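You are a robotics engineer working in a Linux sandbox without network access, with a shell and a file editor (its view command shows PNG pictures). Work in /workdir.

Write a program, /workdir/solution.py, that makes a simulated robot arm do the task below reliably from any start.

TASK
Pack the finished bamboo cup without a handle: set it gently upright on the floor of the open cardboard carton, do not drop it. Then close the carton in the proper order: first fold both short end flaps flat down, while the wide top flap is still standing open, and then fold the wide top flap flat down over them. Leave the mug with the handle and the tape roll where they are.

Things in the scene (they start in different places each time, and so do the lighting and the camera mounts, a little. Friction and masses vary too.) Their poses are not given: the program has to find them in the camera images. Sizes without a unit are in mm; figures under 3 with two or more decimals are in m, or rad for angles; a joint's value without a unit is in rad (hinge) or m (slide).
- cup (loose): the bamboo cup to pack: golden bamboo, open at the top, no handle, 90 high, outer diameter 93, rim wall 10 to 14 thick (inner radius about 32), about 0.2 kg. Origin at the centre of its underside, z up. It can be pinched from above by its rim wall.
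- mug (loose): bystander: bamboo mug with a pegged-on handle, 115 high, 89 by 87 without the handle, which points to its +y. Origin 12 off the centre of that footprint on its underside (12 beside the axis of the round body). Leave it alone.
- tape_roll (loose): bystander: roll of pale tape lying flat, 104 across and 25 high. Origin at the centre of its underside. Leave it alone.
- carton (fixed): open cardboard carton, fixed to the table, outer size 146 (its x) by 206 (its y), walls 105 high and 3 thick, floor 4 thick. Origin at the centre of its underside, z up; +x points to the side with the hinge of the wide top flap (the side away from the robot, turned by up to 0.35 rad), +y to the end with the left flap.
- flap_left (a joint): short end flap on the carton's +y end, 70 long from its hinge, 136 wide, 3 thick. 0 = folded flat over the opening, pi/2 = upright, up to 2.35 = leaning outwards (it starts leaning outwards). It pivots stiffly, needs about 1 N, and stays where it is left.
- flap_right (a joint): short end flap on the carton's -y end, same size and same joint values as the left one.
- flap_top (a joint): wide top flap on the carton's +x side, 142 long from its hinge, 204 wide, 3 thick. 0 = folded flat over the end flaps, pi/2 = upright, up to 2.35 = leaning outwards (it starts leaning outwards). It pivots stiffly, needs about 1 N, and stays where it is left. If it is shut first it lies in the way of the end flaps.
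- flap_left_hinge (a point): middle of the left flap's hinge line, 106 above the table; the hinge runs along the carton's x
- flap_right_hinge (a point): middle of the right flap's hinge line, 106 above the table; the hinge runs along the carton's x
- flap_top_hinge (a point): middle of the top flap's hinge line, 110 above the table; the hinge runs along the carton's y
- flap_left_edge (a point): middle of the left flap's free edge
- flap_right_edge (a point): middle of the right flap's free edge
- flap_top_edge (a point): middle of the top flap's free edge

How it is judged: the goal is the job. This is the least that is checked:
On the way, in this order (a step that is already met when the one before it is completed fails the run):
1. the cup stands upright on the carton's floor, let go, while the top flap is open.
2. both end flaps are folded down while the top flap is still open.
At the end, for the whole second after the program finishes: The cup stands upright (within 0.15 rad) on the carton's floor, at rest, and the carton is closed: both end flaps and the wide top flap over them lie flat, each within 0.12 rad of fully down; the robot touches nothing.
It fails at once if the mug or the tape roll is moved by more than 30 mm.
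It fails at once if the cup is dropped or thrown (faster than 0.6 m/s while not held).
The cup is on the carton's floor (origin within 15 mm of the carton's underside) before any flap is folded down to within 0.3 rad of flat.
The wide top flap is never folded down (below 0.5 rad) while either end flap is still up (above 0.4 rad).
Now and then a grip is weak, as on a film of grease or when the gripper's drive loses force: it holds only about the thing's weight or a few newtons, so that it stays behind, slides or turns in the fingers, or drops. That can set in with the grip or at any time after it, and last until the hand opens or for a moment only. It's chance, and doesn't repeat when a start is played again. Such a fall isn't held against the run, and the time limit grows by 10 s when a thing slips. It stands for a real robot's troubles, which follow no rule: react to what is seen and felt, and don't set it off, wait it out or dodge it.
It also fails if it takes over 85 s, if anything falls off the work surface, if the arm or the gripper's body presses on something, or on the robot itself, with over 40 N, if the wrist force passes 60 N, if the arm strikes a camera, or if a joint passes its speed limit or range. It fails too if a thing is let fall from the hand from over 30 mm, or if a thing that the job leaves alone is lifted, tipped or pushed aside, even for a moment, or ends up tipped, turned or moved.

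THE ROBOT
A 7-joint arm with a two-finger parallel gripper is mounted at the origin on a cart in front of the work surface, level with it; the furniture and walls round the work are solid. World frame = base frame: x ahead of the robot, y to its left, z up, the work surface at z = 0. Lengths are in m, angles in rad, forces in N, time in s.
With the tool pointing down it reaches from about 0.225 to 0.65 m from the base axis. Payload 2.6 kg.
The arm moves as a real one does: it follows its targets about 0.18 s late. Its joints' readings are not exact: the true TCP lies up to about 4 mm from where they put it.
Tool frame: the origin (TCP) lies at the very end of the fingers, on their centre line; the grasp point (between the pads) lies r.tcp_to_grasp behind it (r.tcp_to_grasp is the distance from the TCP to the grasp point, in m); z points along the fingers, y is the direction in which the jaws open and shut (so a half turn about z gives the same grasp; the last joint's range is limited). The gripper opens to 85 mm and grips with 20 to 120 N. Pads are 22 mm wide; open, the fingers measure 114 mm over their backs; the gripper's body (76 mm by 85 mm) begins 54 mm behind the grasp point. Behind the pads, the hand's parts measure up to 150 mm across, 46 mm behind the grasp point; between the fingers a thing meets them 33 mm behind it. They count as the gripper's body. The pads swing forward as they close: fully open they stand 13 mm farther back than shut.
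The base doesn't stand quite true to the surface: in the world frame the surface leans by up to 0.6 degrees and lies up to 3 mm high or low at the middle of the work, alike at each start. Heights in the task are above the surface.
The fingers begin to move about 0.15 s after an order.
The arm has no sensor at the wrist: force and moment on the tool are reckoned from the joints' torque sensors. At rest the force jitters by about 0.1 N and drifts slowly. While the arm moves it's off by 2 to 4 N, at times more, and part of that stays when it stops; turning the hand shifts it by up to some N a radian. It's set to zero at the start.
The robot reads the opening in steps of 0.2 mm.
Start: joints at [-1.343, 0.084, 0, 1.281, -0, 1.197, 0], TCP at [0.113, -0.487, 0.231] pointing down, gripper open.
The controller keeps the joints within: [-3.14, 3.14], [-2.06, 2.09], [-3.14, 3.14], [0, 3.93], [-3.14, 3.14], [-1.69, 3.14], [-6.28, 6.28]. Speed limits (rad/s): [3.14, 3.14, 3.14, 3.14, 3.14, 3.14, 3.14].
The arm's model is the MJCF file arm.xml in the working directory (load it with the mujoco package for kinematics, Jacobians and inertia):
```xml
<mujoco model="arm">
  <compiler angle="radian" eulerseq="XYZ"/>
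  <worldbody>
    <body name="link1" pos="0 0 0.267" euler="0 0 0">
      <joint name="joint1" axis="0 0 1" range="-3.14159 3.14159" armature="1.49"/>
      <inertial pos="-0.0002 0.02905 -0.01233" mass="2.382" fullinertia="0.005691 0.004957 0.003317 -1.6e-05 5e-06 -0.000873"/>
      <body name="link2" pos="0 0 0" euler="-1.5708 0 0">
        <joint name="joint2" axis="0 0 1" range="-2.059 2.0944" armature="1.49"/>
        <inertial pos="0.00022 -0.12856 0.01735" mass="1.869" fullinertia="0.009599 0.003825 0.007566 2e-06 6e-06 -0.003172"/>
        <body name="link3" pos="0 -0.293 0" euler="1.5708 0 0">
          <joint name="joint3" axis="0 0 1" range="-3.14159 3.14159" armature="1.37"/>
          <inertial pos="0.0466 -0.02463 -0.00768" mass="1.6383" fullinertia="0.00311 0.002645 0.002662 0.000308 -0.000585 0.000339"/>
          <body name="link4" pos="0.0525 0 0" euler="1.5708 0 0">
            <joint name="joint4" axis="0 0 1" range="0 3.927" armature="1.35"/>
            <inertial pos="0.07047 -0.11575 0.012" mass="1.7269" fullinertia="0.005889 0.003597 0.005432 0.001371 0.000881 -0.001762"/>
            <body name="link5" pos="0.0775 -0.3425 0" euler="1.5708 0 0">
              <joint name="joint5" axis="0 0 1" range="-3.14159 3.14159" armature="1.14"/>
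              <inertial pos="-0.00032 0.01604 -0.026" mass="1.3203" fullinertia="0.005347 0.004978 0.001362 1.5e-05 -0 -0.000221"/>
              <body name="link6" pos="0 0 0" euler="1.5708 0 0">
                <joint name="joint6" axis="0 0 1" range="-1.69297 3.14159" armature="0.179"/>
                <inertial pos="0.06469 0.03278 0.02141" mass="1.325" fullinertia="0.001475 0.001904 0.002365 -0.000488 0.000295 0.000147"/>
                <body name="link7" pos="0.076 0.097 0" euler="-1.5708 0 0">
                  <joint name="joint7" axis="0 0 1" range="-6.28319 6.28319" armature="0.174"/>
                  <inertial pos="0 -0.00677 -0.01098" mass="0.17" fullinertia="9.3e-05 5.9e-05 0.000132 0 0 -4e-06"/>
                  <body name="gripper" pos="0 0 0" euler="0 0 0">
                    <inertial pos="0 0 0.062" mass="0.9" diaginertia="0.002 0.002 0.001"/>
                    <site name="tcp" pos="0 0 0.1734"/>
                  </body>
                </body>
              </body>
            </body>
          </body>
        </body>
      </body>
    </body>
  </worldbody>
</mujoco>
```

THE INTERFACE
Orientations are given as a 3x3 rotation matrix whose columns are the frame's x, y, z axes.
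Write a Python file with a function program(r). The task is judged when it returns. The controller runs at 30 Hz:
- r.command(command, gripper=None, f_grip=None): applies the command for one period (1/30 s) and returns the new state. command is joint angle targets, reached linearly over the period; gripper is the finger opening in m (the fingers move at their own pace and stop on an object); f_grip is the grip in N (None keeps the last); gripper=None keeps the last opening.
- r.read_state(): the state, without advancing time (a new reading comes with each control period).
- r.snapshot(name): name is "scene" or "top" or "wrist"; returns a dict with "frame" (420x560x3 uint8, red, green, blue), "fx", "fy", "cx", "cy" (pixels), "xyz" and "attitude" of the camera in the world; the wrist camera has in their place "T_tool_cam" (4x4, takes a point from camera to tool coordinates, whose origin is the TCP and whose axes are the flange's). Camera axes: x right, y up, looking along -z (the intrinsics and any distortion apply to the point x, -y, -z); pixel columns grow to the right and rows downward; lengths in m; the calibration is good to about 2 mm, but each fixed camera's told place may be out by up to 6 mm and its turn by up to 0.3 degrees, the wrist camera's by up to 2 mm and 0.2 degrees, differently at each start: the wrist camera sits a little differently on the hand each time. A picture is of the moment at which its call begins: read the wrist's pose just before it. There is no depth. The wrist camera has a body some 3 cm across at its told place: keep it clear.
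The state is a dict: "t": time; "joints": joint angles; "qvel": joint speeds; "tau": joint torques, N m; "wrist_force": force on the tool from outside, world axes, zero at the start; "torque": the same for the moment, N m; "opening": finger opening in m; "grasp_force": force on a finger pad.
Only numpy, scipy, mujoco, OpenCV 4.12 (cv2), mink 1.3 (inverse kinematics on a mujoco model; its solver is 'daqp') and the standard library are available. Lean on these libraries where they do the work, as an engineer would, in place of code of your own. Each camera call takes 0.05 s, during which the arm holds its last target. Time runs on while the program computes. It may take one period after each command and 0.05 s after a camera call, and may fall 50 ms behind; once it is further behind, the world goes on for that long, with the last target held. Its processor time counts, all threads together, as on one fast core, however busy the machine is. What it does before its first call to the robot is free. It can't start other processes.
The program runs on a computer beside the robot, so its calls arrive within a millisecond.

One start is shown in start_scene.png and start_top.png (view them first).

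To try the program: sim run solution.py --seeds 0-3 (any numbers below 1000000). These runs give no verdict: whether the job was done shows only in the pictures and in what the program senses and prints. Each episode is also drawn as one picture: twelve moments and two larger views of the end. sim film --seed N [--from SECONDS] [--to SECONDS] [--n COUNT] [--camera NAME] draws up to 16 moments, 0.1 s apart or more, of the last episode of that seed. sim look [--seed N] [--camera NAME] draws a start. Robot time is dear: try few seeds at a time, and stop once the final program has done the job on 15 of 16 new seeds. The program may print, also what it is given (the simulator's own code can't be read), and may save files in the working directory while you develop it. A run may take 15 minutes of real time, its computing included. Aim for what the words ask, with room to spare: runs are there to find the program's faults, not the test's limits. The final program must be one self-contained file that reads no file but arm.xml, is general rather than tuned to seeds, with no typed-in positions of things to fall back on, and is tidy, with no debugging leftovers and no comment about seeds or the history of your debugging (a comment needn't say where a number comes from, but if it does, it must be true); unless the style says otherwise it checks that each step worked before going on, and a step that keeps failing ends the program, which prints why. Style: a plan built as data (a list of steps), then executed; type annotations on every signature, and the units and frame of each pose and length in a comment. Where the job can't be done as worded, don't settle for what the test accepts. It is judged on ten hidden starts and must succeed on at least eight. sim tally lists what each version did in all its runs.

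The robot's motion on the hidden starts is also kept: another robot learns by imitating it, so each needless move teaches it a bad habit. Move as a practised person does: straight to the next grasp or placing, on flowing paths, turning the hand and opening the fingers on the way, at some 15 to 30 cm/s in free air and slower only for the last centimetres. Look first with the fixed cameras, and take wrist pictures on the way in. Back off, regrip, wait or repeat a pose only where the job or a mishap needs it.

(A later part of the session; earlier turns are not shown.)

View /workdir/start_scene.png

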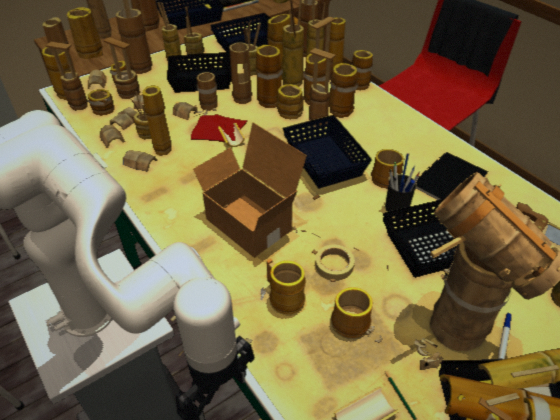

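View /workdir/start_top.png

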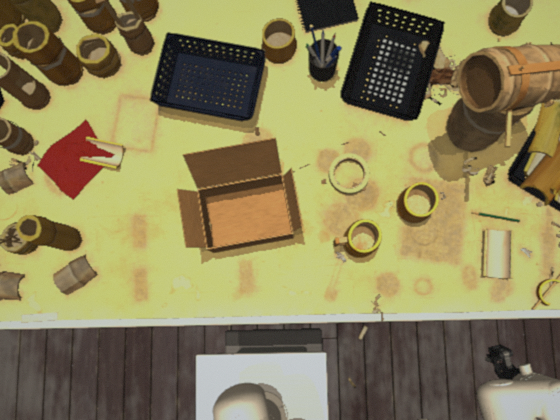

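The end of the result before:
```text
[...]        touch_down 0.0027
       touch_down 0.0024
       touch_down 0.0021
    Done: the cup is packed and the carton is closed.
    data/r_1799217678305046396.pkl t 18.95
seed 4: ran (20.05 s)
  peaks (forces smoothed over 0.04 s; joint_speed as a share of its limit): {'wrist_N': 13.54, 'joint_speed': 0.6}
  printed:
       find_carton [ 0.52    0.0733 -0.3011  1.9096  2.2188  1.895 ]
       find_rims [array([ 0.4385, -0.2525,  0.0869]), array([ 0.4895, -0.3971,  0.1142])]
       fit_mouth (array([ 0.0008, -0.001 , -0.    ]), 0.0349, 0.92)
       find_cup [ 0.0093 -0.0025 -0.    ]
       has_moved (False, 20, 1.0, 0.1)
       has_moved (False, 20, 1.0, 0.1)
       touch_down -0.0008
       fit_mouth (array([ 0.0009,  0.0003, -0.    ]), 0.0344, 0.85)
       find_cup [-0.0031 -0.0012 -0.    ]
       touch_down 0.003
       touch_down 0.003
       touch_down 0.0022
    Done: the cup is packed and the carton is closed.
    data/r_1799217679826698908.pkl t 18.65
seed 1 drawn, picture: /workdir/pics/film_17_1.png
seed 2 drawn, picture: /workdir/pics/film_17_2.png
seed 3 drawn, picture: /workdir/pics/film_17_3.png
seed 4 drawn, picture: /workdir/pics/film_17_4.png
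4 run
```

View /workdir/pics/film_17_1.png

```bash
cd /workdir; python show.py data/r_1799217681098398717.pkl; sim film --seed 2 --from 8.5 --to 17.5 --n 16 --camera scene
```

View /workdir/pics/w.png

View /workdir/pics/p.png

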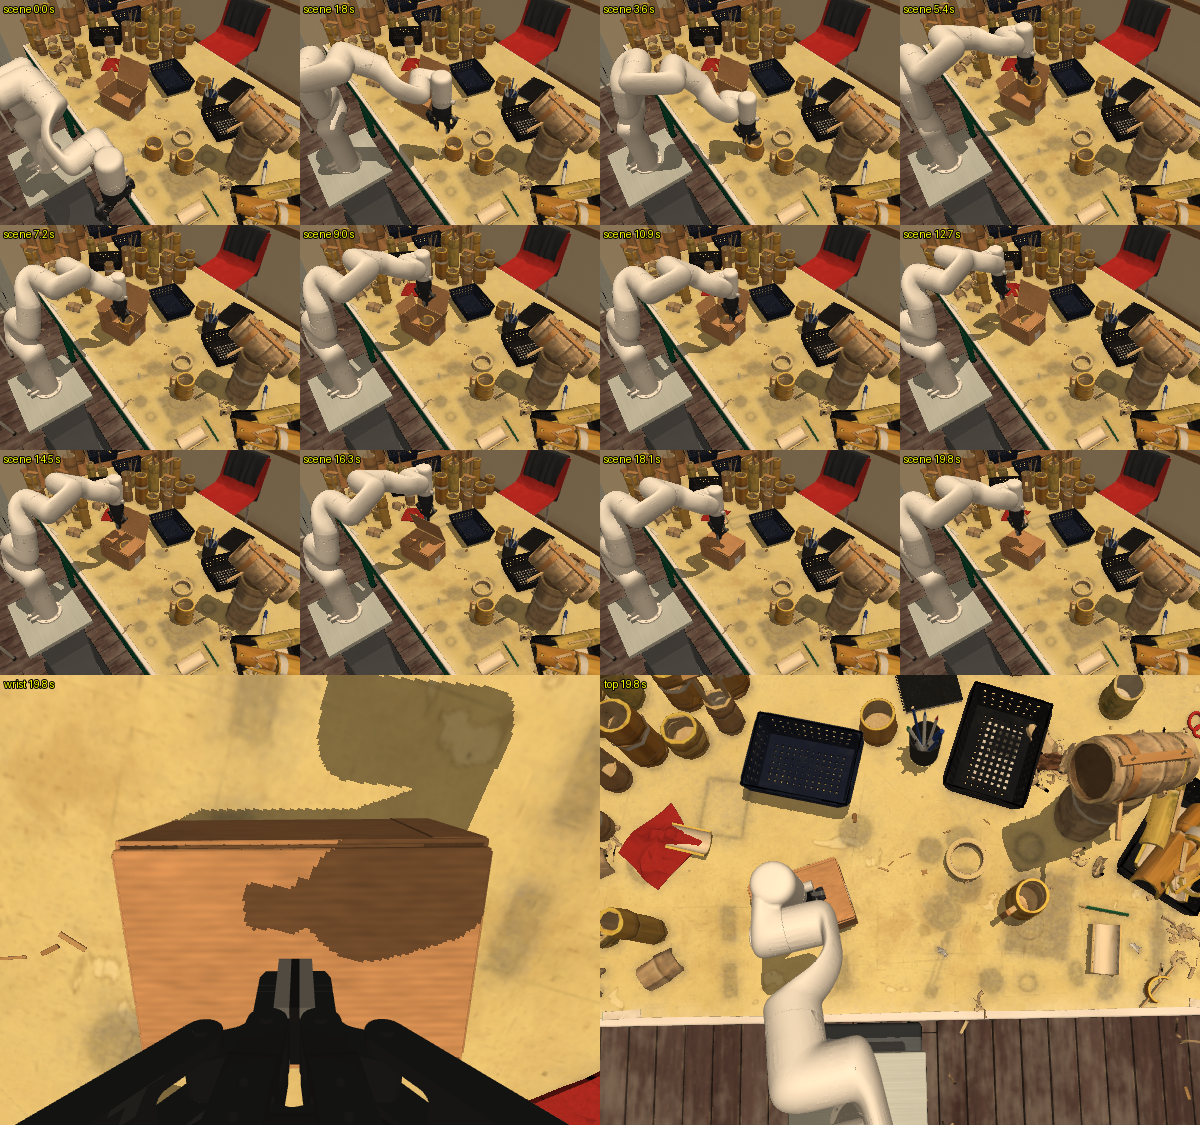

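```text
picture: /workdir/pics/part_0_2.png
```

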